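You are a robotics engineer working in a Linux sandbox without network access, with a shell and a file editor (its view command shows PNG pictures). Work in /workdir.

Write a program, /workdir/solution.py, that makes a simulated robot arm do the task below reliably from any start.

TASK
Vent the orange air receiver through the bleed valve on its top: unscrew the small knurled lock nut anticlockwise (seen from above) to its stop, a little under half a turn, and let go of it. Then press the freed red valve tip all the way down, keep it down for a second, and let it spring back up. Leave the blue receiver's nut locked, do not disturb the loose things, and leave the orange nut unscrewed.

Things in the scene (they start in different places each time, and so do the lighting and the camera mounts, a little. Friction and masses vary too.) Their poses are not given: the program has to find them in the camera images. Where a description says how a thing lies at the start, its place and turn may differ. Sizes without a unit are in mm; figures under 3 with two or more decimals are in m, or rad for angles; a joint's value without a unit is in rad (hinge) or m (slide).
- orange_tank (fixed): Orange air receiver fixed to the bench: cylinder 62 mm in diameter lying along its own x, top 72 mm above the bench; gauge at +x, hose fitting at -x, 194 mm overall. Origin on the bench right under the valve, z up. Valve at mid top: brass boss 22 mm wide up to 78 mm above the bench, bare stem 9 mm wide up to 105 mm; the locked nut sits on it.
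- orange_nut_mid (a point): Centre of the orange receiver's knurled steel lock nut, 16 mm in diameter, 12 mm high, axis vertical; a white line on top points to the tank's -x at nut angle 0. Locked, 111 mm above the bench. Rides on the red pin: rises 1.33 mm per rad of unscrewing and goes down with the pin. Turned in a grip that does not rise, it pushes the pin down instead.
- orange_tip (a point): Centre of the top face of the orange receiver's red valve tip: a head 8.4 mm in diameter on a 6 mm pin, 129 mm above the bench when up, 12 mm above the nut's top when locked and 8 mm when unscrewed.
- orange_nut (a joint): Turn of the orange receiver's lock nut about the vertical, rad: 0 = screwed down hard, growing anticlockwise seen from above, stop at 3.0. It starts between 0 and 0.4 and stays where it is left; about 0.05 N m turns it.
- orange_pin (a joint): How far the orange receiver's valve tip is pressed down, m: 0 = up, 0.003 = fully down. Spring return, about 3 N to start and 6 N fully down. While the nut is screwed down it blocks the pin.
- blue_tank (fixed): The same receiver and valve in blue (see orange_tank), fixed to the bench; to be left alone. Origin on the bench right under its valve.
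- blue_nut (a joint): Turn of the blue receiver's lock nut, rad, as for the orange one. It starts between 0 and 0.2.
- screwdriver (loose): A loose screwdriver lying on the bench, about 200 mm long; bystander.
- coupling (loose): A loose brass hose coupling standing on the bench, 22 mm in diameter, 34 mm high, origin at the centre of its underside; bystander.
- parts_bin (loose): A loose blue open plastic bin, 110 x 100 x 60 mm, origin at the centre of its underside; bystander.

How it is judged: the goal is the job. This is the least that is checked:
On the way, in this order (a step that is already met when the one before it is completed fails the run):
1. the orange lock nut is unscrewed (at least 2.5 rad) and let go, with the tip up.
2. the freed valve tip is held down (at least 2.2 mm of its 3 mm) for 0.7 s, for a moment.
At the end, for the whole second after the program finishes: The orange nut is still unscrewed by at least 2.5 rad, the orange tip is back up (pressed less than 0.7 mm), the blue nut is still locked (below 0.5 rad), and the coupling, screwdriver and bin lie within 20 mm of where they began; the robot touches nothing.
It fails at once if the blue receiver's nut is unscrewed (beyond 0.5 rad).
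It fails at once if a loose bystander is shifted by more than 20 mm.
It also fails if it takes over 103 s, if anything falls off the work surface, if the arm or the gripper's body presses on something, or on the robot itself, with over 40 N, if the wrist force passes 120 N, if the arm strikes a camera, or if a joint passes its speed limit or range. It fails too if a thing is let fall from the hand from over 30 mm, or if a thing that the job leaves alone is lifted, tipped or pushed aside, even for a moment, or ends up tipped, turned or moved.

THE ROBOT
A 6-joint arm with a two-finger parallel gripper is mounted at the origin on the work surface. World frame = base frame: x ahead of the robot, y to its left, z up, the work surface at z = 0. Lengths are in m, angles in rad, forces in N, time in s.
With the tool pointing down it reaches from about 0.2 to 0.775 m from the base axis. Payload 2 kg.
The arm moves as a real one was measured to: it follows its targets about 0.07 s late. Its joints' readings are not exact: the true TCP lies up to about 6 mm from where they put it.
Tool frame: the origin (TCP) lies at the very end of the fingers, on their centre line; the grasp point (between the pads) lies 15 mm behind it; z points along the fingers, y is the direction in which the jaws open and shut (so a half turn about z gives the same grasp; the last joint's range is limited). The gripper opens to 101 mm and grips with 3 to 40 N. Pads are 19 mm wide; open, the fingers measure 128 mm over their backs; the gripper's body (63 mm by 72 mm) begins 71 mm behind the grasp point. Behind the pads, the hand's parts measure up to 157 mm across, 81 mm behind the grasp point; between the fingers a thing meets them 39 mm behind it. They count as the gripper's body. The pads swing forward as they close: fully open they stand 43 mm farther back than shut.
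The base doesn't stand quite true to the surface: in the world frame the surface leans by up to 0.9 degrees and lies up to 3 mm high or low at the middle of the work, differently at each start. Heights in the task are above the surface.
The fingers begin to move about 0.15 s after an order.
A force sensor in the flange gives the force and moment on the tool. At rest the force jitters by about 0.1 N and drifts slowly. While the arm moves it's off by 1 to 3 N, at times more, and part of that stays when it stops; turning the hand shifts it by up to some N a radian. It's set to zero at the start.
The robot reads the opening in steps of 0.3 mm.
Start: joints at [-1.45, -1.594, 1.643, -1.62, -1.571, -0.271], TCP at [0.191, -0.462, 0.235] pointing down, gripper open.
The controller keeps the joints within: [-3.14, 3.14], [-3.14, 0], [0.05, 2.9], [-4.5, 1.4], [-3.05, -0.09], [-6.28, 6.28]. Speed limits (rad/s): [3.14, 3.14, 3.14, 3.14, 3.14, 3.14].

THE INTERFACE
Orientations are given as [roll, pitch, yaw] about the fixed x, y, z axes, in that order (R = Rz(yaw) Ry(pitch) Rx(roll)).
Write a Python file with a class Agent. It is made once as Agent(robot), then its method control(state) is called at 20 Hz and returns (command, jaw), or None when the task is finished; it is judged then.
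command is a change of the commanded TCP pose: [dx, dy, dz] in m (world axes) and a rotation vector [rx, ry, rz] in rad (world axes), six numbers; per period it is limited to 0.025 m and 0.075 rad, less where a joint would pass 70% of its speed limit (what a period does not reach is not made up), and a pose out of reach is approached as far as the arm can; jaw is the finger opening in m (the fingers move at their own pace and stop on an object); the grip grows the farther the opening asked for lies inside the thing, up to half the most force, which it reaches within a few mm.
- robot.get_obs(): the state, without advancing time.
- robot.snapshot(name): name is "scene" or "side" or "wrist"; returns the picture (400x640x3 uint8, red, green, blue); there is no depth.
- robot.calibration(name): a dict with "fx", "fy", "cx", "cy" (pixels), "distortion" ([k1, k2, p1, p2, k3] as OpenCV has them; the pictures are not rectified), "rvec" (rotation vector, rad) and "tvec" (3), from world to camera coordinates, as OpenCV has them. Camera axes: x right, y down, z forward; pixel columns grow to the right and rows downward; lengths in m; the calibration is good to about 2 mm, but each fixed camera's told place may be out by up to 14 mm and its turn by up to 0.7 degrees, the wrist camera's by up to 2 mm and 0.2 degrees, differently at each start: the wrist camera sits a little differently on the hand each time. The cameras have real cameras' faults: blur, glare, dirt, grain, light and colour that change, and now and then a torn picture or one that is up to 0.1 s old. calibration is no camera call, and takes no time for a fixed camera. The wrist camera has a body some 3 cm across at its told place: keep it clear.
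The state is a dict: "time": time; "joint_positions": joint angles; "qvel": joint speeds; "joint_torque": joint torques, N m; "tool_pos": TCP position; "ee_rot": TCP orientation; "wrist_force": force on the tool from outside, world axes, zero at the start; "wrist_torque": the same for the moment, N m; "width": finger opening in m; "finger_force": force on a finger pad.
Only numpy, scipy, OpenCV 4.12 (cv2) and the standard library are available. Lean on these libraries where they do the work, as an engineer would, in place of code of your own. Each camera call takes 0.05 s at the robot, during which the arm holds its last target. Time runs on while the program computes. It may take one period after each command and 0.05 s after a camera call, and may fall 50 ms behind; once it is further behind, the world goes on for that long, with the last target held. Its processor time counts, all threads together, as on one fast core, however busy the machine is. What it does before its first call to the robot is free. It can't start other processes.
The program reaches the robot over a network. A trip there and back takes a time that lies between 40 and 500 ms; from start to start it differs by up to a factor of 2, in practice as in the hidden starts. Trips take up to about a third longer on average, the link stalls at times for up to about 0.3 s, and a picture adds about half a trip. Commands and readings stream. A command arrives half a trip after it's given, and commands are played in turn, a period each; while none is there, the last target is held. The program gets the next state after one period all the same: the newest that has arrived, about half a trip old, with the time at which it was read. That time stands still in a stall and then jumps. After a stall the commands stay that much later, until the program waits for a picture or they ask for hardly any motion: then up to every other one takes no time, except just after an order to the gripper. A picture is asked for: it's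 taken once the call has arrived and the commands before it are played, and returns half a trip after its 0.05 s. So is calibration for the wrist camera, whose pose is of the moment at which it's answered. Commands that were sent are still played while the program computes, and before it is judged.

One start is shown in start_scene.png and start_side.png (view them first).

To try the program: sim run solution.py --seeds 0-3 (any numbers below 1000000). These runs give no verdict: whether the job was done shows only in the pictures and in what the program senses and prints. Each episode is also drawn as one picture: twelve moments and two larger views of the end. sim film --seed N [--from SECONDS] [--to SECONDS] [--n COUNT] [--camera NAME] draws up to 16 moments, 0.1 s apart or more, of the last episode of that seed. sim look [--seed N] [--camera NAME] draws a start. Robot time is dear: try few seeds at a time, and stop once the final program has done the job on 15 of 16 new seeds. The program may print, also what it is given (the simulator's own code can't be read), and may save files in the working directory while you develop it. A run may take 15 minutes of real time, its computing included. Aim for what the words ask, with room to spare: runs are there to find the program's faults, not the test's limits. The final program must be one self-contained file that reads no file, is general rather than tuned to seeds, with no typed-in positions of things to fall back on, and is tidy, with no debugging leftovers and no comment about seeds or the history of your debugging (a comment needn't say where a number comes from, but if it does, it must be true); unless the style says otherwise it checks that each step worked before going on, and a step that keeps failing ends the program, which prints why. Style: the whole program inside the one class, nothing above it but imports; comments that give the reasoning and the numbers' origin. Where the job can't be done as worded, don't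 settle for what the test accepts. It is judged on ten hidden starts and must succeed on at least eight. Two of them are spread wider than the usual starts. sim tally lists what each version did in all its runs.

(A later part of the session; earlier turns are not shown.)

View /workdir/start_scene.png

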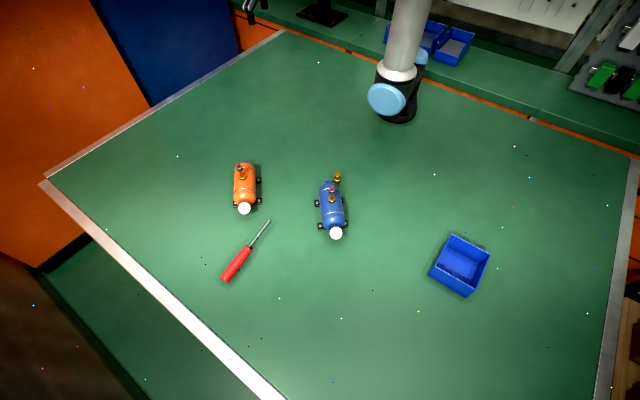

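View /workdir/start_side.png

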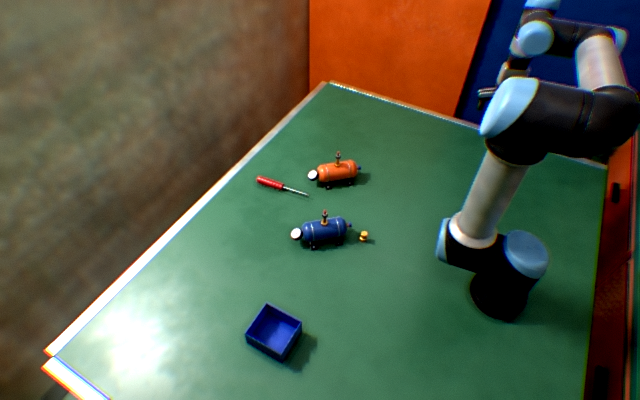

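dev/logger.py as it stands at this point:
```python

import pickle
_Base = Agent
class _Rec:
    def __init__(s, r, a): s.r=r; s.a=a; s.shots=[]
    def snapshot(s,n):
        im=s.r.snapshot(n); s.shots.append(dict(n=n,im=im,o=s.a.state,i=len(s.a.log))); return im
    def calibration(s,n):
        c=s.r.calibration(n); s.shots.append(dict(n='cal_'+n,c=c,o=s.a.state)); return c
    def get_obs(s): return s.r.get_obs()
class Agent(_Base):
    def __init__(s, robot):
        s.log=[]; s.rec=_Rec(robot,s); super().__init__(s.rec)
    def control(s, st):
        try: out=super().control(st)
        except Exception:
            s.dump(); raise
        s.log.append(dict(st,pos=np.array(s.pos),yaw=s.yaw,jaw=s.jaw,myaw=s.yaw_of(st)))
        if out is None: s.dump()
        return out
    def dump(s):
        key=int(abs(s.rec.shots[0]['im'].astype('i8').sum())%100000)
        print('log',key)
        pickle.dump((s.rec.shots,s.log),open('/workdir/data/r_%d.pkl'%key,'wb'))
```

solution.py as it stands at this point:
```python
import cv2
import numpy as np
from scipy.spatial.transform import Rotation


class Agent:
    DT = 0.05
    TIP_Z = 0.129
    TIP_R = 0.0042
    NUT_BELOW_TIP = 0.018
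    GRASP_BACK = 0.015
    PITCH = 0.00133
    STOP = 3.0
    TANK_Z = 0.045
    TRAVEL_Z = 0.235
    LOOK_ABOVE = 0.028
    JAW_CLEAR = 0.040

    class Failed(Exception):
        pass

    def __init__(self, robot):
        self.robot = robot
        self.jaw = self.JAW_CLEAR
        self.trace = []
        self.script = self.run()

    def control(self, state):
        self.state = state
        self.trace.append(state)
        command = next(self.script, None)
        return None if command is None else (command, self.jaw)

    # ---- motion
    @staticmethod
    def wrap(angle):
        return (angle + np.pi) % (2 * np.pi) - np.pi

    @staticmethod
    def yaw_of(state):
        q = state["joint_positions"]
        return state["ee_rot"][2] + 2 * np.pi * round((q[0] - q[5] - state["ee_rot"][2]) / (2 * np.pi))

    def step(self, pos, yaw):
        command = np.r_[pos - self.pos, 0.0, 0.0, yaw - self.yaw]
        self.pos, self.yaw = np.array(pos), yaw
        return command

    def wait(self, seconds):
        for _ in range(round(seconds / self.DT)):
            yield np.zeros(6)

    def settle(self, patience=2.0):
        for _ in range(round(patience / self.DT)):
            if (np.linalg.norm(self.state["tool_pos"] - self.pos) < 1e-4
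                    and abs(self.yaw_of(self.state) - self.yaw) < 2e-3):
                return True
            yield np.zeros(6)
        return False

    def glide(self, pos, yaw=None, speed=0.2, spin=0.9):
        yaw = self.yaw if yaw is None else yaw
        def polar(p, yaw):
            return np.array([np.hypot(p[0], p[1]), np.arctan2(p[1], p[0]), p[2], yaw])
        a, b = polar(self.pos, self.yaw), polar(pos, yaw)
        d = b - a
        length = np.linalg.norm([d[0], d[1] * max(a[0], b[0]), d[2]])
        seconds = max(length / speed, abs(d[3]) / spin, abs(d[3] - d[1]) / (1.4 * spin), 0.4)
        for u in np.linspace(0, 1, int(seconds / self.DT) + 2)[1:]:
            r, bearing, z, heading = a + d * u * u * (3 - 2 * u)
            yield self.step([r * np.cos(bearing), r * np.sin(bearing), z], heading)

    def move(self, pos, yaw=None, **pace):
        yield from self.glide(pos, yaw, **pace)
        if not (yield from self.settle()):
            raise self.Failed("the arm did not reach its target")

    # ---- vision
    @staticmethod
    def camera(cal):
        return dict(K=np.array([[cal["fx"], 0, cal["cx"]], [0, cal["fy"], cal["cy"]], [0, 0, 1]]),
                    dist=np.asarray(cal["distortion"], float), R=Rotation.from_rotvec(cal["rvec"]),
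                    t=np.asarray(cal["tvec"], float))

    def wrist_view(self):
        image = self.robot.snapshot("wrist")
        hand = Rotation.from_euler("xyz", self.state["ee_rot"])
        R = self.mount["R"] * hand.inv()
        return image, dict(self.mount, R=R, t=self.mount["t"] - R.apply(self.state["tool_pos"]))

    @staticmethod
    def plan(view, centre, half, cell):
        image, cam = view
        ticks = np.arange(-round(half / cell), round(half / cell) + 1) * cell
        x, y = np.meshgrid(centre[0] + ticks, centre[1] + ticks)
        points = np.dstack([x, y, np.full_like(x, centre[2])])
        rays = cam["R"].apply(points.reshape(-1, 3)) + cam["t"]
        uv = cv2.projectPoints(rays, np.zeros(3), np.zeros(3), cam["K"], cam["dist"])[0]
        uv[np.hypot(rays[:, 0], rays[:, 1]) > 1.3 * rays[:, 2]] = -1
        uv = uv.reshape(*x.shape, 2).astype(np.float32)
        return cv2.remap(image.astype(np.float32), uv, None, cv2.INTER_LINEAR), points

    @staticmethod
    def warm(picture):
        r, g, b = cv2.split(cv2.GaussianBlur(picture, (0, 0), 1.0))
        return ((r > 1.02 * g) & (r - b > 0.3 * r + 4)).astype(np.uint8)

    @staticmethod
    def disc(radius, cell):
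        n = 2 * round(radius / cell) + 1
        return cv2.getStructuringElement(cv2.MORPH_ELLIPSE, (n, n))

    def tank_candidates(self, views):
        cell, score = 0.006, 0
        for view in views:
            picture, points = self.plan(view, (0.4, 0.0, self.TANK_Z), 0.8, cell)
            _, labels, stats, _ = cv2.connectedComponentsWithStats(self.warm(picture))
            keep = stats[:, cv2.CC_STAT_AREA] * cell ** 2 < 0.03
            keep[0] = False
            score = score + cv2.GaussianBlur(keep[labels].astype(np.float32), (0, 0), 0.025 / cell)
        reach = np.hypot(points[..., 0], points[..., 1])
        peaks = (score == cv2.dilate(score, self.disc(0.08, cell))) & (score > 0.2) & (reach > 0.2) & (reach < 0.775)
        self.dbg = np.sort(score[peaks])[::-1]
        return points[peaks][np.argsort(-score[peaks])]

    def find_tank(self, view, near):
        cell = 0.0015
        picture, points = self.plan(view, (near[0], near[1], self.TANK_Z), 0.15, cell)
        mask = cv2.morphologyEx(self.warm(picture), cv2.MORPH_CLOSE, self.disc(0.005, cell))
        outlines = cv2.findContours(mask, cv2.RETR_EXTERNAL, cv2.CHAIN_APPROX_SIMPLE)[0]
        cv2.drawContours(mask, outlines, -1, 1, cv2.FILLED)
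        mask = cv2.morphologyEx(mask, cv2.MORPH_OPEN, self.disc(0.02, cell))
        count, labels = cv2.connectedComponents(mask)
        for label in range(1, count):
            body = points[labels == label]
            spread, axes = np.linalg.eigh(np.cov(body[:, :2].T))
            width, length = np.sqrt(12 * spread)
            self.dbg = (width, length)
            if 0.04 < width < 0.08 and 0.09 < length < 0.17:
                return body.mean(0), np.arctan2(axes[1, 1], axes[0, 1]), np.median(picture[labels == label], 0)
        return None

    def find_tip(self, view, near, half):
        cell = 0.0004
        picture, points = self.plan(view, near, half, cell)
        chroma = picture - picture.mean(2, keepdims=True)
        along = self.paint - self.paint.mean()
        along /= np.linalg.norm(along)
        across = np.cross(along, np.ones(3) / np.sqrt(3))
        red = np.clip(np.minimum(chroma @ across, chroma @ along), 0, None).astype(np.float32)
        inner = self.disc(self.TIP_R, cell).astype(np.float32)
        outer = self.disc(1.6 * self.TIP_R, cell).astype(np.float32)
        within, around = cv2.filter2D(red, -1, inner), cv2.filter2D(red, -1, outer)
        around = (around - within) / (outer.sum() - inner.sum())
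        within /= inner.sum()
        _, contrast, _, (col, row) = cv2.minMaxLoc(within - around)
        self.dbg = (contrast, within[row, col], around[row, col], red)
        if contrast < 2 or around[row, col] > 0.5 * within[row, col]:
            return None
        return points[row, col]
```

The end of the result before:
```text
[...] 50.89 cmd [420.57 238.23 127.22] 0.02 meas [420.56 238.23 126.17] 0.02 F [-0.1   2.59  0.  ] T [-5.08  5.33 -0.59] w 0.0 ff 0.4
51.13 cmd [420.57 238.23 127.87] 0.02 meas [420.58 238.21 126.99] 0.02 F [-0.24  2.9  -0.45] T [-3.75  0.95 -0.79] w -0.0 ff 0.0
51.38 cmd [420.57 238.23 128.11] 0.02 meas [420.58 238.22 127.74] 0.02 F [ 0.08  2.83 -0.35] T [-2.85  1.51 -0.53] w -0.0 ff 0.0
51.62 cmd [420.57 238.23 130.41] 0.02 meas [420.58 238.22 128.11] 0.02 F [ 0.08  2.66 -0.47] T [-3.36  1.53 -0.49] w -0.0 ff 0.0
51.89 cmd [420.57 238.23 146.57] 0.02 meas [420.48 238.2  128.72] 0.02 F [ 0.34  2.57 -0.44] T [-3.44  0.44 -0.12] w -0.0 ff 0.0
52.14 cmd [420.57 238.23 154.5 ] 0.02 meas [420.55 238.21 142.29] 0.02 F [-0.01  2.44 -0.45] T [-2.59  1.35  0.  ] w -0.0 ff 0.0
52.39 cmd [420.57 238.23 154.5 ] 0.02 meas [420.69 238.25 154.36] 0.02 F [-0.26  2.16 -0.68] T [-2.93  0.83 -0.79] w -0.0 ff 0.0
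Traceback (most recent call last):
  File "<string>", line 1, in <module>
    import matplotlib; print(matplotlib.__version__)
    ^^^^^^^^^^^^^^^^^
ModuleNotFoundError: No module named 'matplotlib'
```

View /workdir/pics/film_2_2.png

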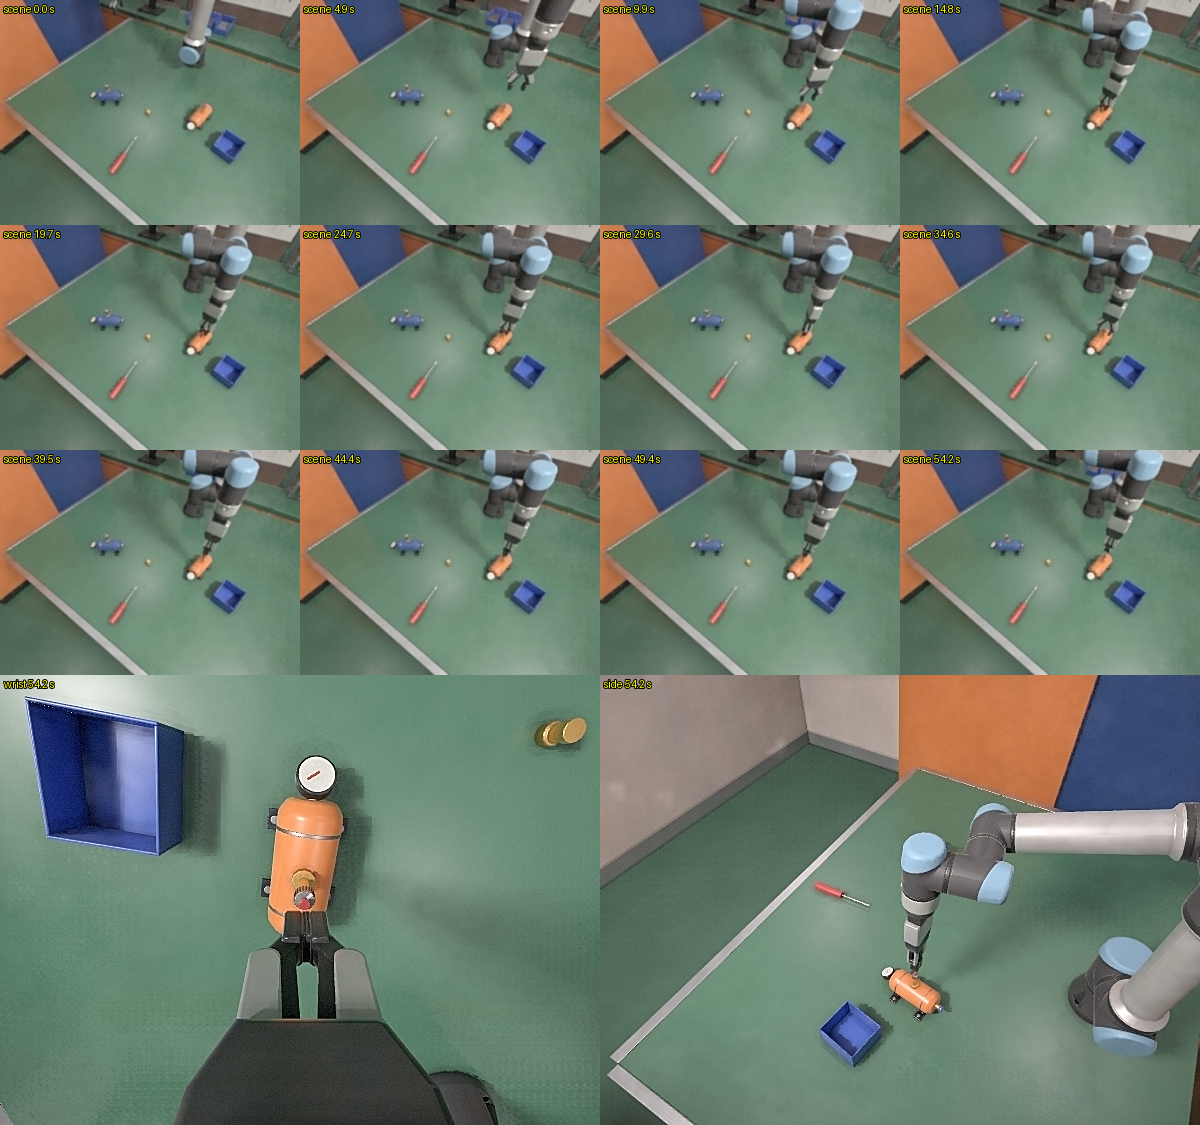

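```bash
cd /workdir; cp solution.py dev/draft.py; cat > solution.py <<'EOF'
from itertools import combinations

import cv2
import numpy as np
from scipy.spatial.transform import Rotation


class Agent:
    """Vents the orange air receiver: unscrews its lock nut, then presses its valve tip.

    The fixed cameras give the receiver's rough place. The wrist camera then looks at the red
    tip from four sides, which puts it on the hand's own turning axis whatever the errors of
    the joint readings and the camera mount. The force sensor does the rest: it feels the
    nut's stop, and the tip's stroke, bottom and return.

    The job is a generator that yields one command per period. The hand always points down, so
    its pose is a position and a yaw. Units are m, rad, N and s.
    """

    PERIOD = 0.05

    # From the task description.
    REACH = (0.2, 0.775)
    TIP_HEIGHT = 0.129
    TIP_RADIUS = 0.0042
    NUT_BELOW_TIP = 0.018       # 129 mm - 111 mm
    GRASP_BEHIND_TCP = 0.015
    NUT_RISE = 0.00133          # per rad
    NUT_STOP = 3.0
    NUT_FREE = 2.5              # the stop comes after 2.6 to 3.0 rad, so one before this is a jam

    # Heights.
    TANK_HEIGHT = 0.045         # near the receiver's axis (72 mm - 31 mm), where its outline lies
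    TRAVEL_HEIGHT = 0.235       # as at the start: 0.1 m above the valves
    LOOK_GAP = 0.028            # over the tip: clear of it, and the fingers do not hide it
    PRESS_GAP = 0.008           # the wrist camera's 2 mm and 0.2 degrees can make 6.5 mm of height

    # Openings.
    JAW_CLEAR = 0.040           # 12 mm of room on each side of the nut
    JAW_GRIP = 0.008            # far enough inside the 16 mm nut for the whole 20 N

    # The hand turns through at most this, the nut's whole travel and a little slip.
    SWEEP = 3.3

    # Loads.
    STOP_TORQUE = 0.12          # the nut turns at 0.05 N m; the pads were measured to slip at 0.3
    TOUCH_FORCE = 1.5           # half the 3 N at which the tip starts to move
    BOTTOM_FORCE = 10.0         # the spring's 6 N, and more than the sensor's 3 N error in motion
    CRASH_FORCE = 25.0          # well below the 40 N allowed
    STIFFNESS = 10000.0         # N/m of arm and grip: measured 6 N/mm sideways, 11 N/mm downward

    class Failed(Exception):
        """A step did not work; the message says why."""

    def __init__(self, robot):
        self.robot = robot
        self.jaw = self.JAW_CLEAR
        self.states = []
        self.turned = 0.0       # how far the hand has turned with the nut in its grip
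        self.script = self.run()

    def control(self, state):
        self.state = state
        self.states.append(state)
        command = next(self.script, None)
        return None if command is None else (command, self.jaw)

    # ------------------------------------------------------------------ the job

    def run(self):
        self.adopt_pose()
        self.measure_mount()
        try:
            yield from self.attempt(self.find_valve, 3)
            yield from self.attempt(self.centre_on_tip, 3)
            yield from self.attempt(self.unscrew, 3)
            yield from self.attempt(self.press, 3)
            print("Done: the orange receiver is vented and its nut is left unscrewed.")
        except self.Failed as reason:
            print(f"Giving up: {reason}.")

    def attempt(self, step, tries):
        """Runs a step, backing clear of the valve after each failure."""
        for left in reversed(range(tries)):
            try:
                return (yield from step())
            except self.Failed as reason:
                print(f"{step.__name__}: {reason}.")
                yield from self.back_off()
                if not left:
                    raise self.Failed(f"{step.__name__} failed {tries} times, last because {reason}")

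    def back_off(self):
        if self.jaw == self.JAW_GRIP:
            yield from self.set_jaw(self.JAW_CLEAR)
        yield from self.glide(np.r_[self.pos[:2], max(self.pos[2], self.TIP_HEIGHT + 0.04)], speed=0.06)
        yield from self.settle()

    def find_valve(self):
        """Visits the likeliest places until the wrist camera sees an orange receiver with a tip."""
        views = [(self.robot.snapshot(name), self.camera(self.robot.calibration(name)))
                 for name in ("scene", "side")]
        for place in self.tank_candidates(views)[:2]:
            # The turn will be centred on the outward direction, so that the wrist camera stays
            # away from the arm and the last joint near the middle of its range.
            self.grip_yaw = np.arctan2(place[1], place[0]) - self.SWEEP / 2
            yield from self.move(np.r_[place[:2], self.TRAVEL_HEIGHT], self.grip_yaw + self.SWEEP, speed=0.25)
            for _ in range(2):
                view = self.wrist_view()
                tank = self.see_tank(view, place)
                if tank is None:
                    continue
                centre, self.paint = tank
                self.tip = self.see_tip(view, np.r_[centre[:2], self.TIP_HEIGHT], 0.03)
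                if self.tip is not None:
                    return
        raise self.Failed("no orange receiver with a red tip was seen")

    def centre_on_tip(self):
        """Turns the hand backwards above the tip, looking at it and learning the sensor's bias."""
        # A second try starts from another side and height, away from any glare or dirt.
        if self.pos[2] < self.TRAVEL_HEIGHT - 0.01:
            self.grip_yaw += 0.4
        above = self.tip + [0, 0, self.LOOK_GAP + 0.02 * (self.pos[2] < self.TRAVEL_HEIGHT - 0.01)]
        yield from self.move(above, self.grip_yaw + self.SWEEP, speed=0.1)
        first, sights = len(self.states), []
        for yaw in self.grip_yaw + np.linspace(self.SWEEP, 0, 4):
            yield from self.move(above, yaw)
            for _ in range(2):
                view = self.wrist_view()
                point = self.see_tip(view, self.tip, 0.018)
                if point is not None:
                    eye = -view[1]["R"].inv().apply(view[1]["t"])
                    sights.append((eye, point, yaw))
                    break
        self.tip = self.triangulate(sights)
        # Turning the hand shifts the reading smoothly, by more than it takes to turn the nut.
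        swept = self.states[first:]
        self.bias = np.polyfit([self.yaw_of(s) - self.grip_yaw for s in swept], [self.wrench(s) for s in swept], 4)
        self.zero = np.zeros(6)

    def unscrew(self):
        """Grips the nut, turns it until its stop is felt, and lets go."""
        above = self.tip + [0, 0, self.LOOK_GAP]
        grip = self.tip - [0, 0, self.NUT_BELOW_TIP + self.GRASP_BEHIND_TCP]
        yield from self.move(above, self.grip_yaw, speed=0.06)
        yield from self.guarded(self.move(grip, speed=0.04))
        yield from self.tare()
        yield from self.set_jaw(self.JAW_GRIP)
        yield from self.wait(0.3)
        width = self.state["width"]
        if not 0.012 < width < 0.019 or self.state["finger_force"] < 8:
            raise self.Failed(f"the fingers closed to {width * 1000:.1f} mm, not on the 16 mm nut")
        # Give way to the load that closing left: the pads swing down, and may be off centre.
        yield from self.glide(self.pos + self.load()[:3] / self.STIFFNESS)
        turn = yield from self.guarded(self.turn_to_stop())
        if turn < self.NUT_FREE:
            raise self.Failed(f"the nut jammed after {turn:.2f} rad")
        yield from self.set_jaw(self.JAW_CLEAR)
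        if self.state["finger_force"] > 1:
            raise self.Failed("the fingers did not let go of the nut")
        yield from self.move(above, speed=0.06)
        print(f"The nut met its stop after {turn:.2f} rad.")

    def turn_to_stop(self):
        """Follows the thread anticlockwise; returns the whole turn made when the torque rose."""
        start, before = self.yaw, self.turned
        while self.load()[5] > -self.STOP_TORQUE:
            if self.yaw_of(self.state) - start > self.SWEEP:
                raise self.Failed("no stop was felt, so the nut may have slipped in the grip")
            # Slow where the stop may come: the news of it can be most of a second old.
            angle = (0.5 if self.turned < self.NUT_FREE else 0.15) * self.PERIOD
            rise = self.NUT_RISE * angle if self.yaw - start < self.NUT_STOP else 0.0
            self.turned += angle
            yield self.step(self.pos + [0, 0, rise], self.yaw + angle)
        return before + self.yaw_of(self.state) - start

    def press(self):
        """Pushes the tip to its bottom with the shut fingers, holds it, and lets it come back."""
        yield from self.set_jaw(0.0)
        ready = self.tip + [0, 0, self.PRESS_GAP]
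        yield from self.move(ready, speed=0.03)
        yield from self.tare()

        # At 2.5 mm/s even late news of the touch arrives within the tip's 3 mm of travel.
        touch = ready[2]
        while (force := self.load()[2]) < self.BOTTOM_FORCE:
            if self.pos[2] < self.tip[2] - self.PRESS_GAP - 0.006:
                raise self.Failed("the fingers found no firm bottom")
            if force < self.TOUCH_FORCE:
                touch = self.state["tool_pos"][2]
            speed = 0.0025 if force < self.TOUCH_FORCE else 0.0008
            yield self.step(self.pos - [0, 0, speed * self.PERIOD], self.yaw)
        stroke = touch - self.state["tool_pos"][2]

        # The hold is timed on the robot's clock, since the link may skip idle commands.
        since, weakest = self.state["time"], force
        while self.state["time"] - since < 1.2:
            yield np.zeros(6)
            weakest = min(weakest, self.load()[2])

        # A tip that springs back keeps pushing on the fingers up to where they first met it.
        parted = self.state["tool_pos"][2]
        while self.state["tool_pos"][2] < touch + 0.001:
            if self.load()[2] > self.TOUCH_FORCE:
                parted = self.state["tool_pos"][2]
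            yield self.step(self.pos + [0, 0, 0.003 * self.PERIOD], self.yaw)
        yield from self.move(self.tip + [0, 0, self.LOOK_GAP], speed=0.04)

        if stroke < 0.0026:
            raise self.Failed(f"the tip went down only {stroke * 1000:.1f} mm")
        if weakest < self.BOTTOM_FORCE - 2:
            raise self.Failed(f"the push fell to {weakest:.1f} N during the hold")
        if touch - parted > 0.0007:
            raise self.Failed(f"the tip seems to have stayed {(touch - parted) * 1000:.1f} mm down")
        print(f"The tip went down {stroke * 1000:.1f} mm, was held with at least {weakest:.1f} N, "
              f"and came back to within {abs(touch - parted) * 1000:.1f} mm.")

    # ------------------------------------------------------------------ motion

    @staticmethod
    def yaw_of(state):
        """The hand's yaw without wrapping: pointing down, it is the first joint less the last."""
        joints, yaw = state["joint_positions"], state["ee_rot"][2]
        return yaw + 2 * np.pi * round((joints[0] - joints[5] - yaw) / (2 * np.pi))

    def adopt_pose(self):
        self.pos, self.yaw = np.array(self.state["tool_pos"]), self.yaw_of(self.state)

    def step(self, pos, yaw):
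        """The command that takes the commanded pose to this one."""
        command = np.r_[pos - self.pos, 0.0, 0.0, yaw - self.yaw]
        self.pos, self.yaw = np.array(pos), yaw
        return command

    def wait(self, seconds):
        until = self.state["time"] + seconds
        while self.state["time"] < until:
            yield np.zeros(6)

    def wait_for(self, condition, patience=2.5):
        """Holds still until the condition is met; returns whether it was."""
        until = self.state["time"] + patience
        while not condition() and self.state["time"] < until:
            yield np.zeros(6)
        return condition()

    def glide(self, pos, yaw=None, speed=0.1):
        """An eased motion in cylindrical coordinates, so that long ones go round the base."""
        start, end = (np.array([np.hypot(*p[:2]), np.arctan2(p[1], p[0]), p[2], angle])
                      for p, angle in ((self.pos, self.yaw), (pos, self.yaw if yaw is None else yaw)))
        change = end - start
        length = np.linalg.norm(change[:3] * [1, max(start[0], end[0]), 1])
        # Easing peaks at 1.5 times the mean pace: 0.9 rad/s stays under 0.075 rad a period.
        seconds = max(length / speed, abs(change[3]) / 0.9, 0.2)
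        for u in np.linspace(0, 1, int(seconds / self.PERIOD) + 2)[1:]:
            radius, bearing, height, angle = start + change * u * u * (3 - 2 * u)
            yield self.step([radius * np.cos(bearing), radius * np.sin(bearing), height], angle)

    def settle(self):
        """Waits until the late readings show the arm at the commanded pose."""
        arrived = yield from self.wait_for(lambda: np.linalg.norm(self.state["tool_pos"] - self.pos) < 2e-4
                                           and abs(self.yaw_of(self.state) - self.yaw) < 2e-3)
        if not arrived:
            self.adopt_pose()   # the controller cut a command short, and does not make that up
        return arrived

    def move(self, pos, yaw=None, speed=0.1):
        for _ in range(2):
            yield from self.glide(pos, yaw, speed)
            if (yield from self.settle()):
                return
        raise self.Failed("the arm did not reach its target")

    def set_jaw(self, opening):
        """Waits until the fingers are there or, if they are to grip, bear on something."""
        self.jaw = opening
        yield from self.wait_for(lambda: abs(self.state["width"] - opening) < 0.001
                                 or opening == self.JAW_GRIP and self.state["finger_force"] > 8)

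    # ------------------------------------------------------------------ force

    @staticmethod
    def wrench(state):
        return np.r_[state["wrist_force"], state["wrist_torque"]]

    def load(self, count=3):
        """Force and moment from outside: the median of the last readings, less the sensor's bias."""
        turn = np.clip(self.yaw_of(self.state) - self.grip_yaw, 0, self.SWEEP)
        reading = np.median([self.wrench(s) for s in self.states[-count:]], axis=0)
        return reading - np.polyval(self.bias, turn) - self.zero

    def tare(self):
        """Takes out what the last motion left in the sensor. The hand must be free and still."""
        yield from self.wait(0.4)
        self.zero = self.zero + self.load(7)

    def guarded(self, motion):
        """Runs a motion, but breaks off if the hand meets a large force."""
        while (force := np.linalg.norm(self.load()[:3])) < self.CRASH_FORCE:
            try:
                yield next(motion)
            except StopIteration as end:
                return end.value
        raise self.Failed(f"the hand met a force of {force:.0f} N")

    # ------------------------------------------------------------------ vision

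    @staticmethod
    def camera(calibration):
        c = calibration
        return {"K": np.array([[c["fx"], 0, c["cx"]], [0, c["fy"], c["cy"]], [0, 0, 1]]),
                "distortion": np.array(c["distortion"], float),
                "R": Rotation.from_rotvec(c["rvec"]), "t": np.array(c["tvec"], float)}

    def measure_mount(self):
        """Keeps the wrist camera's pose on the hand, which saves a network trip per picture."""
        camera = self.camera(self.robot.calibration("wrist"))
        self.mount = dict(camera, R=camera["R"] * Rotation.from_euler("xyz", self.state["ee_rot"]),
                          t=camera["t"] + camera["R"].apply(self.state["tool_pos"]))

    def wrist_view(self):
        """A wrist picture and its camera. The arm must have settled."""
        turn = self.mount["R"] * Rotation.from_euler("xyz", self.state["ee_rot"]).inv()
        camera = dict(self.mount, R=turn, t=self.mount["t"] - turn.apply(self.pos))
        return self.robot.snapshot("wrist"), camera

    @staticmethod
    def plan(view, centre, half, cell):
        """Redraws a view, true to scale, on a level square; returns it and its cells' places."""
        image, camera = view
        ticks = np.arange(-round(half / cell), round(half / cell) + 1) * cell
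        x, y = np.meshgrid(centre[0] + ticks, centre[1] + ticks)
        places = np.dstack([x, y, np.full_like(x, centre[2])])
        rays = camera["R"].apply(places.reshape(-1, 3)) + camera["t"]
        pixels = cv2.projectPoints(rays, np.zeros(3), np.zeros(3), camera["K"], camera["distortion"])[0]
        # Far outside the field of view the distortion model folds back into the picture.
        pixels[np.hypot(rays[:, 0], rays[:, 1]) > 1.3 * rays[:, 2]] = -1
        pixels = pixels.reshape(*x.shape, 2).astype(np.float32)
        return cv2.remap(image.astype(np.float32), pixels, None, cv2.INTER_LINEAR), places

    @staticmethod
    def disc(radius, cell):
        return cv2.getStructuringElement(cv2.MORPH_ELLIPSE, (2 * round(radius / cell) + 1,) * 2)

    @staticmethod
    def warm(picture):
        """Red to yellow: the orange paint looks red in a dark picture and yellow in a bright one."""
        red, green, blue = cv2.split(cv2.GaussianBlur(picture, (0, 0), 1.0))
        return ((red > 1.02 * green) & (red - blue > 0.3 * red + 4)).astype(np.uint8)

    def tank_candidates(self, views):
        """Places ahead of the robot where the fixed cameras see a broad warm patch, best first."""
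        cell, score = 0.006, 0.0
        for view in views:
            picture, places = self.plan(view, (0.4, 0.0, self.TANK_HEIGHT), 0.8, cell)
            _, labels, stats, _ = cv2.connectedComponentsWithStats(self.warm(picture))
            # The receiver covers about 0.01 m2; patches three times that are walls.
            small = stats[:, cv2.CC_STAT_AREA] * cell ** 2 < 0.03
            small[0] = False
            # Blurring by nearly the receiver's radius fades the thinner screwdriver and coupling.
            score = score + cv2.GaussianBlur(small[labels].astype(np.float32), (0, 0), 0.025 / cell)
        radius, bearing = np.hypot(places[..., 0], places[..., 1]), np.arctan2(places[..., 1], places[..., 0])
        score = score * ((radius > self.REACH[0]) & (radius < self.REACH[1]) & (abs(bearing) < 1.2))
        peaks = (score == cv2.dilate(score, self.disc(0.08, cell))) & (score > 0.2)
        return places[peaks][np.argsort(-score[peaks])]

    def see_tank(self, view, near):
        """Centre and colour of a warm body of the receiver's size in a wrist view, or None."""
        cell = 0.0015
        picture, places = self.plan(view, near, 0.15, cell)
        # Bridge the straps, highlights and valve; then drop whatever is under 34 mm wide.
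        mask = cv2.morphologyEx(self.warm(picture), cv2.MORPH_CLOSE, self.disc(0.008, cell))
        outlines, _ = cv2.findContours(mask, cv2.RETR_EXTERNAL, cv2.CHAIN_APPROX_SIMPLE)
        cv2.drawContours(mask, outlines, -1, 1, cv2.FILLED)
        count, labels = cv2.connectedComponents(cv2.morphologyEx(mask, cv2.MORPH_OPEN, self.disc(0.017, cell)))
        for body in (labels == label for label in range(1, count)):
            # Sides of the rectangle with the same spread: the receiver measured 61 by 137 mm.
            width, length = np.sqrt(12 * np.linalg.eigvalsh(np.cov(places[body][:, :2].T)))
            if 0.035 < width < 0.1 and 0.09 < length < 0.19:
                return places[body].mean(axis=0), np.median(picture[body], axis=0)
        return None

    def see_tip(self, view, near, half):
        """Where the line of sight to the red tip cuts the level of `near`, or None."""
        cell = 0.00025
        picture, places = self.plan(view, near, half, cell)
        # Redness is measured from the receiver's own paint, so the light's colour drops out:
        # paint and steel give nothing, brass and bench less. The blue fitting fails `along`.
        along = self.paint - self.paint.mean()
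        along /= np.linalg.norm(along)
        across = np.cross(along, np.ones(3) / np.sqrt(3))
        redness = np.clip(np.minimum(picture @ across, picture @ along), 0, None).astype(np.float32)
        # A red disc of the tip's size in a ring that is not red, which rules out the screwdriver.
        inner, outer = (self.disc(k * self.TIP_RADIUS, cell).astype(np.float32) for k in (1.0, 1.6))
        inside, whole = (cv2.filter2D(redness, -1, kernel) for kernel in (inner, outer))
        score = inside / inner.sum() - 2 * (whole - inside) / (outer.sum() - inner.sum())
        _, best, _, (column, row) = cv2.minMaxLoc(score)
        return places[row, column] if best > 1.5 else None

    def triangulate(self, sights):
        """The tip from sights (camera's place, point on the line of sight, hand's yaw).

        The camera's error on the hand turns with the hand. Its sideways part is a fourth unknown,
        and the rest only changes the height found, so the tip's x and y are free of it.
        """
        for count in range(len(sights), 2, -1):     # all the sights, or else all but a bad one
            fits = []
            for chosen in combinations(sights, count):
                rows, points = [], []
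                for eye, point, yaw in chosen:
                    slope = (point - eye)[:2] / (point - eye)[2]
                    rows.append(np.c_[np.eye(2), -slope, [np.sin(yaw), -np.cos(yaw)]])
                    points.append(point[:2] - slope * point[2])
                rows, points = np.vstack(rows), np.concatenate(points)
                solution = np.linalg.lstsq(rows, points, rcond=None)[0]
                fits.append((np.abs(rows @ solution - points).max(), solution[:3]))
            misfit, tip = min(fits, key=lambda fit: fit[0])
            # A pixel is 0.8 mm here. Bench, joints and camera together can be 20 mm off in height.
            if misfit < 0.0006 and abs(tip[2] - self.TIP_HEIGHT) < 0.02:
                return tip
        raise self.Failed(f"the {len(sights)} sights of the tip do not fix its place")
EOF
cat > dev/mk.sh <<'EOF'
cat /workdir/solution.py /workdir/dev/logger.py > /workdir/dev/logged.py
EOF
python3 - <<'EOF'
s=open('/workdir/dev/logger.py').read()
s=s.replace("        if out is None: s.dump()\n","        if out is None:\n            s.rec.snapshot('wrist'); s.dump()\n")
s=s.replace("pickle.dump((s.rec.shots,s.log)","pickle.dump((s.rec.shots,s.log,{k:getattr(s,k,None) for k in ('tip','paint','mount','bias','zero','grip_yaw')})")
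s=s.replace("myaw=s.yaw_of(st))","myaw=s.yaw_of(st),load=s.load() if hasattr(s,'zero') else None)")
open('/workdir/dev/logger.py','w').write(s)
EOF
mkdir -p data/old; mv data/r_* data/old; sh dev/mk.sh; sim run dev/logged.py --seeds 4-7
```

```text
seed 4: stopped at 41.17 s: the program stopped with an error, or used up its computing time (41.17 s, 0.07 s of it while the program computed)
  peaks (forces smoothed over 0.04 s; joint_speed as a share of its limit): {'wrist_N': 14.15, 'joint_speed': 0.42}
  printed:
    Traceback (most recent call last):
      File "/workdir/dev/logged.py", line 442, in control
        s.rec.snapshot('wrist'); s.dump()
                                 ~~~~~~^^
      File "/workdir/dev/logged.py", line 445, in dump
        key=int(abs(s.rec.shots[0]['im'].astype('i8').sum())%100000)
                    ~~~~~~~~~~~~~~^^^^^^
    KeyError: 'im'
    The nut met its stop after 2.66 rad.
    The tip went down 3.3 mm, was held with at least 10.4 N, and came back to within 0.1 mm.
    Done: the orange receiver is vented and its nut is left unscrewed.
seed 5: stopped at 37.82 s: the program stopped with an error, or used up its computing time (37.82 s, 0.05 s of it while the program computed)
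  peaks (forces smoothed over 0.04 s; joint_speed as a share of its limit): {'wrist_N': 13.48, 'joint_speed': 0.42}
  printed:
    Traceback (most recent call last):
      File "/workdir/dev/logged.py", line 442, in control
        s.rec.snapshot('wrist'); s.dump()
                                 ~~~~~~^^
      File "/workdir/dev/logged.py", line 445, in dump
        key=int(abs(s.rec.shots[0]['im'].astype('i8').sum())%100000)
                    ~~~~~~~~~~~~~~^^^^^^
    KeyError: 'im'
    The nut met its stop after 2.93 rad.
    The tip went down 3.2 mm, was held with at least 10.1 N, and came back to within 0.1 mm.
    Done: the orange receiver is vented and its nut is left unscrewed.
seed 6: stopped at 42.95 s: the program stopped with an error, or used up its computing time (42.95 s, 0.05 s of it while the program computed)
  peaks (forces smoothed over 0.04 s; joint_speed as a share of its limit): {'wrist_N': 15.25, 'joint_speed': 0.42}
  printed:
    Traceback (most recent call last):
      File "/workdir/dev/logged.py", line 442, in control
        s.rec.snapshot('wrist'); s.dump()
                                 ~~~~~~^^
      File "/workdir/dev/logged.py", line 445, in dump
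        key=int(abs(s.rec.shots[0]['im'].astype('i8').sum())%100000)
                    ~~~~~~~~~~~~~~^^^^^^
    KeyError: 'im'
    The nut met its stop after 2.99 rad.
    The tip went down 3.2 mm, was held with at least 10.0 N, and came back to within 0.0 mm.
    Done: the orange receiver is vented and its nut is left unscrewed.
seed 7: stopped at 42.63 s: the program stopped with an error, or used up its computing time (42.63 s, 0.05 s of it while the program computed)
  peaks (forces smoothed over 0.04 s; joint_speed as a share of its limit): {'wrist_N': 14.19, 'joint_speed': 0.42}
  printed:
    Traceback (most recent call last):
      File "/workdir/dev/logged.py", line 442, in control
        s.rec.snapshot('wrist'); s.dump()
                                 ~~~~~~^^
      File "/workdir/dev/logged.py", line 445, in dump
        key=int(abs(s.rec.shots[0]['im'].astype('i8').sum())%100000)
                    ~~~~~~~~~~~~~~^^^^^^
    KeyError: 'im'
    The nut met its stop after 2.97 rad.
    The tip went down 3.2 mm, was held with at least 10.0 N, and came back to within 0.1 mm.
    Done: the orange receiver is vented and its nut is left unscrewed.
seed 4 drawn, picture: /workdir/pics/film_6_4.png
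seed 5 drawn, picture: /workdir/pics/film_6_5.png
seed 6 drawn, picture: /workdir/pics/film_6_6.png
seed 7 drawn, picture: /workdir/pics/film_6_7.png
4 run
```

```bash
cd /workdir; sed -i "s/s.rec.shots\[0\]\['im'\]/s.rec.shots[1]['im']/" dev/logger.py; sh dev/mk.sh; sim run dev/logged.py --seeds 9-12
```

View /workdir/pics/film_6_4.png

```text
seed 9: ran (39.17 s, 0.09 s of it while the program computed)
  peaks (forces smoothed over 0.04 s; joint_speed as a share of its limit): {'wrist_N': 13.62, 'joint_speed': 0.42}
  printed:
    The nut met its stop after 2.73 rad.
    The tip went down 3.2 mm, was held with at least 10.2 N, and came back to within 0.1 mm.
    Done: the orange receiver is vented and its nut is left unscrewed.
    log 24757
seed 10: ran (39.18 s, 0.07 s of it while the program computed)
  peaks (forces smoothed over 0.04 s; joint_speed as a share of its limit): {'wrist_N': 13.29, 'joint_speed': 0.42}
  printed:
    The nut met its stop after 2.70 rad.
    The tip went down 3.2 mm, was held with at least 10.2 N, and came back to within 0.1 mm.
    Done: the orange receiver is vented and its nut is left unscrewed.
    log 34549
seed 11: ran (44.54 s, 0.06 s of it while the program computed)
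  peaks (forces smoothed over 0.04 s; joint_speed as a share of its limit): {'wrist_N': 14.51, 'joint_speed': 0.42}
  printed:
    The nut met its stop after 2.95 rad.
    The tip went down 3.2 mm, was held with at least 10.1 N, and came back to within 0.1 mm.
    Done: the orange receiver is vented and its nut is left unscrewed.
    log 26839
seed 12: ran (39.78 s)
  peaks (forces smoothed over 0.04 s; joint_speed as a share of its limit): {'wrist_N': 14.21, 'joint_speed': 0.42}
  printed:
    The nut met its stop after 2.65 rad.
    The tip went down 3.3 mm, was held with at least 10.6 N, and came back to within 0.1 mm.
    Done: the orange receiver is vented and its nut is left unscrewed.
    log 53432
seed 9 drawn, picture: /workdir/pics/film_10_9.png
seed 10 drawn, picture: /workdir/pics/film_10_10.png
seed 11 drawn, picture: /workdir/pics/film_10_11.png
seed 12 drawn, picture: /workdir/pics/film_10_12.png
4 run
```

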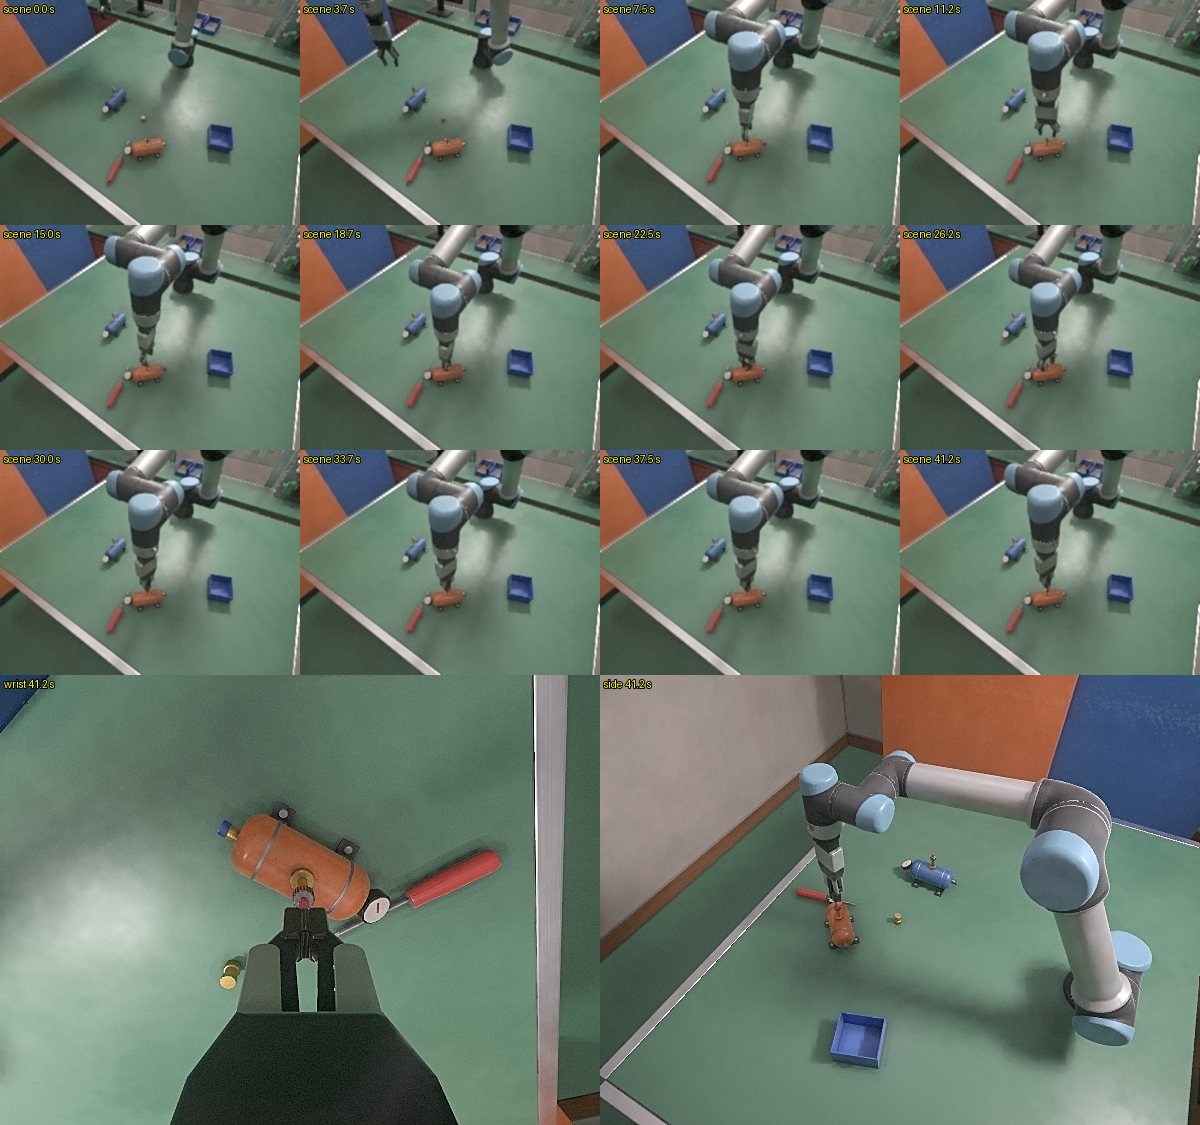

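```bash
cd /workdir; cat > dev/an.py <<'EOF'
import sys,pickle,glob,cv2,numpy as np
sys.path.insert(0,'.')
import solution
from solution import Agent,Rotation
np.set_printoptions(precision=2,suppress=True,linewidth=200)
rows=[]
best=[]
_m=cv2.minMaxLoc
def mm(x):
    r=_m(x); best.append(r[1]); return r
cv2.minMaxLoc=mm
for f in sys.argv[1:] or sorted(glob.glob('data/r_*.pkl')):
    sh,log,v=pickle.load(open(f,'rb')); a=Agent.__new__(Agent); a.__dict__.update(v)
    print('==',f,'tip',a.tip*1e3,'paint',a.paint,'cam',-a.mount['R'].inv().apply(a.mount['t'])*1e3)
    def view(s):
        o=s['o']; R=a.mount['R']*Rotation.from_euler('xyz',o['ee_rot']).inv()
        return s['im'],dict(a.mount,R=R,t=a.mount['t']-R.apply(o['tool_pos']))
    W=[s for s in sh if s['n']=='wrist']; row=[]; best.clear(); P=[]
    t=a.see_tank(view(W[0]),np.r_[W[0]['o']['tool_pos'][:2],.045]); print(' cand-tip',(W[0]['o']['tool_pos']-a.tip)[:2]*1e3,'tank-tip',(t[0]-a.tip)[:2]*1e3)
    pic,_=a.plan(view(W[0]),np.r_[a.tip[:2],.045],.12,.001); g=200/np.percentile(pic,99)
    u=np.clip(pic*g,0,255).astype('u1').copy(); cv2.drawContours(u,cv2.findContours(a.warm(pic),cv2.RETR_LIST,1)[0],-1,(0,255,255),1); row.append(u)
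    for s in W:
        p=a.see_tip(view(s),a.tip,.018); P.append(None if p is None else (p-a.tip)[:2]*1e3)
        pic,_=a.plan(view(s),a.tip-[0,0,.008 if s is W[-1] else .012],.012,.0001); row.append(np.clip(pic*230/np.percentile(pic,99.5),0,255).astype('u1'))
    print(' scores',np.array(best),'pts',*P)
    rows.append(np.hstack((row+[row[0]*0]*9)[:7])[::-1,:,::-1])
    G=[l for l in log if l['jaw']==a.JAW_GRIP and l['finger_force']>8]
    L=np.array([l['load'] for l in G]); y=np.array([l['myaw'] for l in G])-a.grip_yaw
    m=(y>.1)&(y<2.45)
    print(' after grip',L[5,:3],'turn Tz min/med/max',np.array([L[m,5].min(),np.median(L[m,5]),L[m,5].max()])*100,'peak',L[:,5].min().round(3),'F med',np.median(L[m,:3],0),'Fmax',np.abs(L[:,:3]).max(0),'end yaw',y.max().round(2),'w',G[10]['width'])
    Pp=[l for l in log if l['jaw']==0 and l['width']<.001]
    z=np.array([l['tool_pos'][2] for l in Pp]); F=np.array([l['load'] for l in Pp]); i=np.argmax(F[:,2]>2.5); T=np.array([l['time'] for l in Pp])
    pre=(z<a.tip[2]+.0078)&(np.arange(len(z))<i-4)
    print(' touch-tip %.2f'%((z[i]-a.tip[2])*1e3),'free Fz',F[pre,2].min().round(2),F[pre,2].max().round(2),'peak',F[F[:,2].argmax(),:3],'time >7N %.2f'%np.ptp(T[F[:,2]>7]),'maxgap %.2f'%np.diff([l['time'] for l in Pp]).max())
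cv2.imwrite('pics/v.png',np.vstack(rows))
EOF
python3 dev/an.py
```

View /workdir/pics/v.png

```text
== data/r_24757.pkl tip [565.56 -26.03 122.22] paint [188.52  98.12  64.61] cam [  91.73   -2.8  -173.38]
 cand-tip [ 2.41 19.91] tank-tip [-0.44  1.84]
 scores [9.57 6.25 6.84 9.5  8.42 8.32] pts [2.   0.25] [1.5 0. ] [ 0.75 -1.25] [-0.75 -1.25] [-1.25  0.25] [ 1.5 -0.5]
 after grip [-2.55  0.17  2.9 ] turn Tz min/med/max [-4.71 -3.23 -1.49] peak -0.11 F med [ 0.18 -0.02 -0.18] Fmax [2.75 0.73 2.9 ] end yaw 2.72 w 0.014993
 touch-tip 2.14 free Fz -0.2 0.49 peak [-5.31  0.56 12.32] time >7N 2.00 maxgap 0.20
== data/r_26839.pkl tip [571.71 161.05 122.76] paint [189.68 109.34  69.45] cam [  91.71   -2.81 -173.36]
 cand-tip [2.26 6.99] tank-tip [ 2.54 -0.9 ]
 scores [11.94 11.58 13.87 14.76 10.21 12.1 ] pts [1.75 0.  ] [1.25 0.25] [ 1.   -0.75] [-0.5  -1.25] [-1.25 -0.25] [1.25 0.  ]
 after grip [-1.04 -0.3   2.19] turn Tz min/med/max [-5.6  -3.66 -2.01] peak -0.103 F med [ 0.42  0.53 -1.15] Fmax [1.33 1.64 2.47] end yaw 2.95 w 0.014674
 touch-tip -1.34 free Fz -0.66 0.18 peak [-5.45 -0.01 12.98] time >7N 2.09 maxgap 0.11
== data/r_34549.pkl tip [501.08  78.86 126.66] paint [220.46 114.66  68.22] cam [  91.72   -2.81 -173.38]
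 cand-tip [ 0.94 17.01] tank-tip [-0.98 -0.46]
 scores [16.03 16.32 10.17 13.39 16.96 16.02] pts [-0.75 -0.75] [-1.   -0.25] [-0.5   0.75] [0. 1.] [0.75 0.  ] [-1.  0.]
 after grip [-2.97 -0.26  2.7 ] turn Tz min/med/max [-6.31 -3.14 -1.35] peak -0.111 F med [ 0.78 -0.15  0.1 ] Fmax [3.07 1.13 2.82] end yaw 2.69 w 0.014674
 touch-tip 0.77 free Fz -0.11 0.67 peak [-5.31 -0.   13.06] time >7N 2.00 maxgap 0.15
== data/r_53432.pkl tip [ 569.81 -271.57  125.1 ] paint [81.56 44.25 25.39] cam [  91.71   -2.8  -173.37]
 cand-tip [10.2   7.62] tank-tip [ 1.28 -0.11]
 scores [ 9.57 10.25  5.02  9.04  9.01  9.24] pts [ 0.25 -0.25] [ 0.25 -0.5 ] [ 0.25 -0.25] [-0.5  0. ] [-0.25  0.  ] [ 0.25 -0.25]
 after grip [-0.81  0.2   1.45] turn Tz min/med/max [-6.47 -3.05 -0.04] peak -0.086 F med [ 0.84  0.49 -0.27] Fmax [1.54 1.66 1.78] end yaw 2.65 w 0.014993
 touch-tip 3.26 free Fz -0.28 0.27 peak [-4.31  2.98 12.89] time >7N 2.25 maxgap 0.20
```

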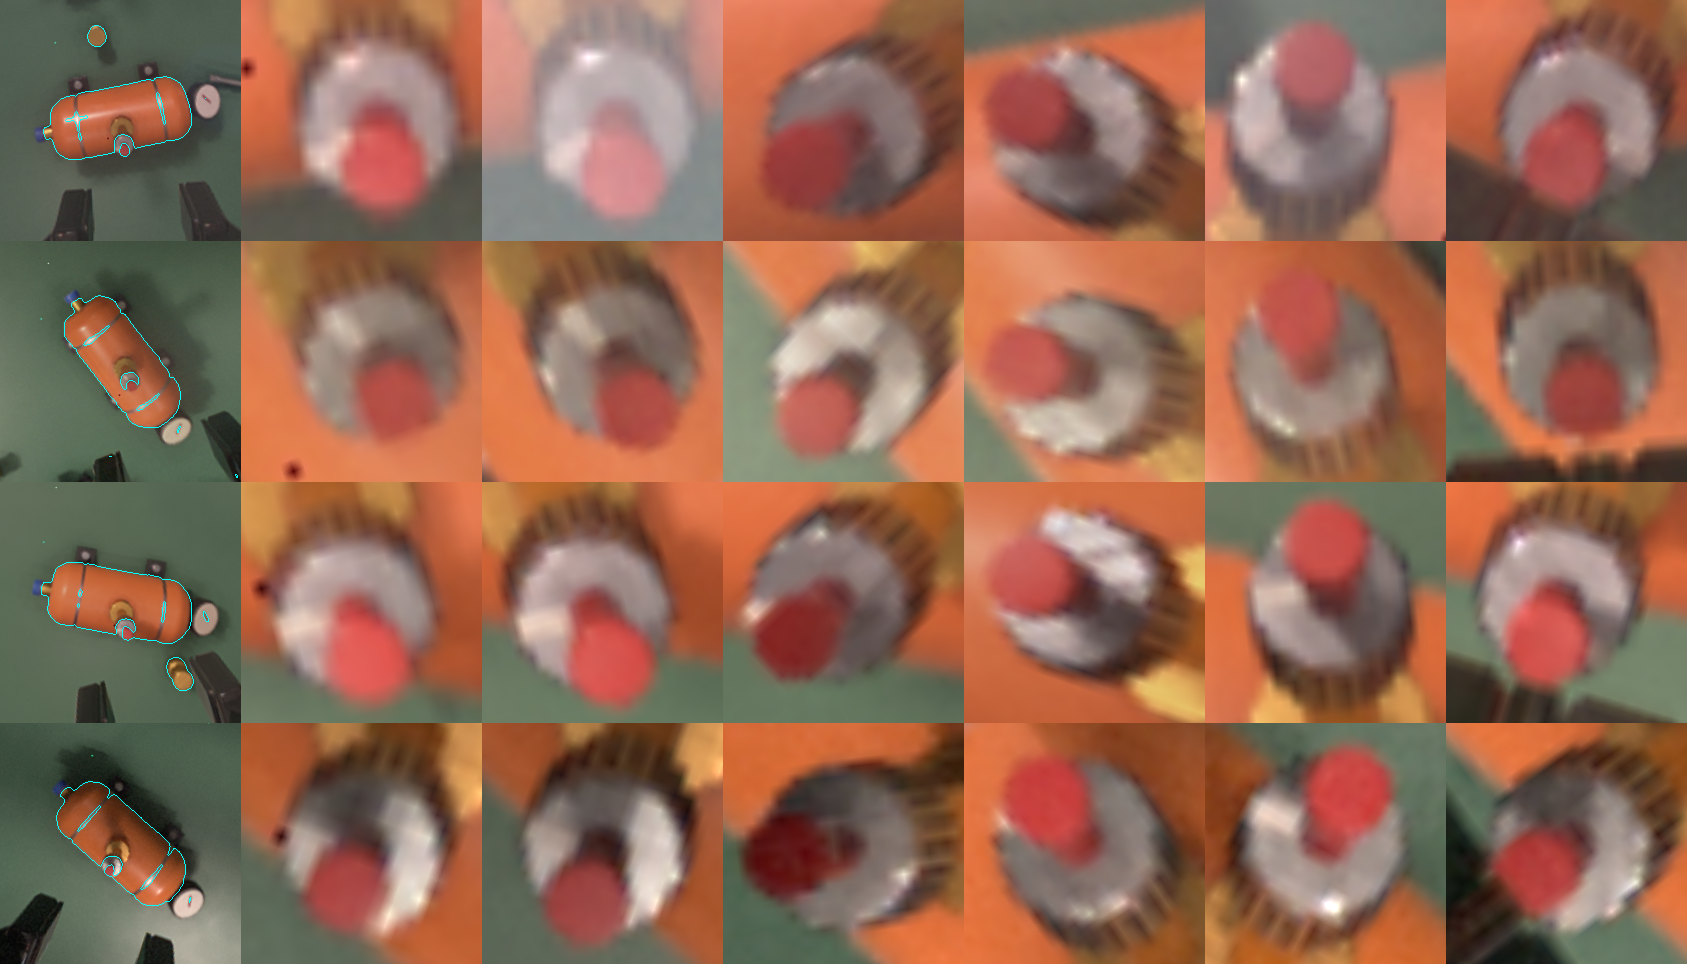

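```bash
cd /workdir; python3 - <<'EOF'
import pickle,glob,numpy as np
np.set_printoptions(precision=2,suppress=True,linewidth=220)
for f in sorted(glob.glob('data/r_*.pkl')):
    sh,log,v=pickle.load(open(f,'rb'))
    i=max(k for k,l in enumerate(log) if l['jaw']==0.008)
    print(f); print(np.array([l['myaw']-v['grip_yaw'] for l in log[i-12:i+14]])); print(np.array([l['wrist_torque'][2]-log[i+20]['wrist_torque'][2] for l in log[i-12:i+14]]))
EOF
cat > dev/after.py <<'EOF'

_B2=Agent
class Agent(_B2):
    def run(s):
        yield from super().run()
        yield from s.set_jaw(0.04)
        for y in np.linspace(2.75,0.55,5):
            yield from s.move(s.tip+[0,0,0.015],s.grip_yaw+y); s.wrist_view()
EOF
cat solution.py dev/after.py dev/logger.py > dev/logged_after.py; sim run dev/logged_after.py --seeds 9-10
```

```text
data/r_24757.pkl
[2.63 2.63 2.64 2.65 2.66 2.67 2.67 2.68 2.69 2.69 2.7  2.71 2.72 2.73 2.73 2.74 2.75 2.75 2.76 2.76 2.76 2.76 2.76 2.76 2.77 2.76]
[-0.04 -0.04 -0.04 -0.05 -0.05 -0.06 -0.05 -0.04 -0.05 -0.04 -0.1  -0.13 -0.15 -0.2  -0.24 -0.3  -0.32 -0.28 -0.33 -0.35 -0.34 -0.02 -0.01 -0.01 -0.   -0.01]
data/r_26839.pkl
[2.86 2.86 2.87 2.88 2.89 2.89 2.9  2.91 2.91 2.92 2.93 2.94 2.95 2.95 2.96 2.97 2.98 2.98 2.99 3.   3.   3.   3.   3.   3.   3.  ]
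[-0.05 -0.04 -0.05 -0.05 -0.05 -0.05 -0.04 -0.04 -0.06 -0.05 -0.07 -0.12 -0.17 -0.2  -0.23 -0.29 -0.31 -0.28 -0.29 -0.28 -0.3  -0.29  0.02  0.    0.   -0.01]
data/r_34549.pkl
[2.6  2.61 2.61 2.62 2.63 2.64 2.65 2.65 2.66 2.67 2.67 2.68 2.69 2.7  2.7  2.71 2.72 2.73 2.73 2.73 2.73 2.73 2.73 2.73 2.73 2.74]
[-0.02 -0.03 -0.04 -0.04 -0.03 -0.01 -0.04 -0.03 -0.03 -0.05 -0.09 -0.1  -0.14 -0.19 -0.21 -0.25 -0.3  -0.26 -0.31 -0.31 -0.    0.03  0.    0.02  0.01  0.03]
data/r_53432.pkl
[2.56 2.57 2.57 2.58 2.59 2.6  2.6  2.61 2.62 2.63 2.63 2.64 2.65 2.65 2.66 2.67 2.68 2.69 2.69 2.7  2.7  2.7  2.7  2.7  2.7  2.7 ]
[-0.06 -0.07 -0.05 -0.06 -0.05 -0.06 -0.05 -0.08 -0.05 -0.07 -0.07 -0.12 -0.18 -0.19 -0.21 -0.26 -0.26 -0.29 -0.29 -0.3  -0.28 -0.26  0.   -0.    0.    0.01]
seed 9: ran (45.91 s)
  peaks (forces smoothed over 0.04 s; joint_speed as a share of its limit): {'wrist_N': 13.17, 'joint_speed': 0.42}
  printed:
    The nut met its stop after 2.72 rad.
    The tip went down 3.2 mm, was held with at least 10.2 N, and came back to within 0.0 mm.
    Done: the orange receiver is vented and its nut is left unscrewed.
    log 24757
seed 10: ran (45.85 s, 0.07 s of it while the program computed)
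  peaks (forces smoothed over 0.04 s; joint_speed as a share of its limit): {'wrist_N': 13.29, 'joint_speed': 0.42}
  printed:
    The nut met its stop after 2.70 rad.
    The tip went down 3.2 mm, was held with at least 10.2 N, and came back to within 0.1 mm.
    Done: the orange receiver is vented and its nut is left unscrewed.
    log 34549
seed 9 drawn, picture: /workdir/pics/film_12_9.png
seed 10 drawn, picture: /workdir/pics/film_12_10.png
2 run
```

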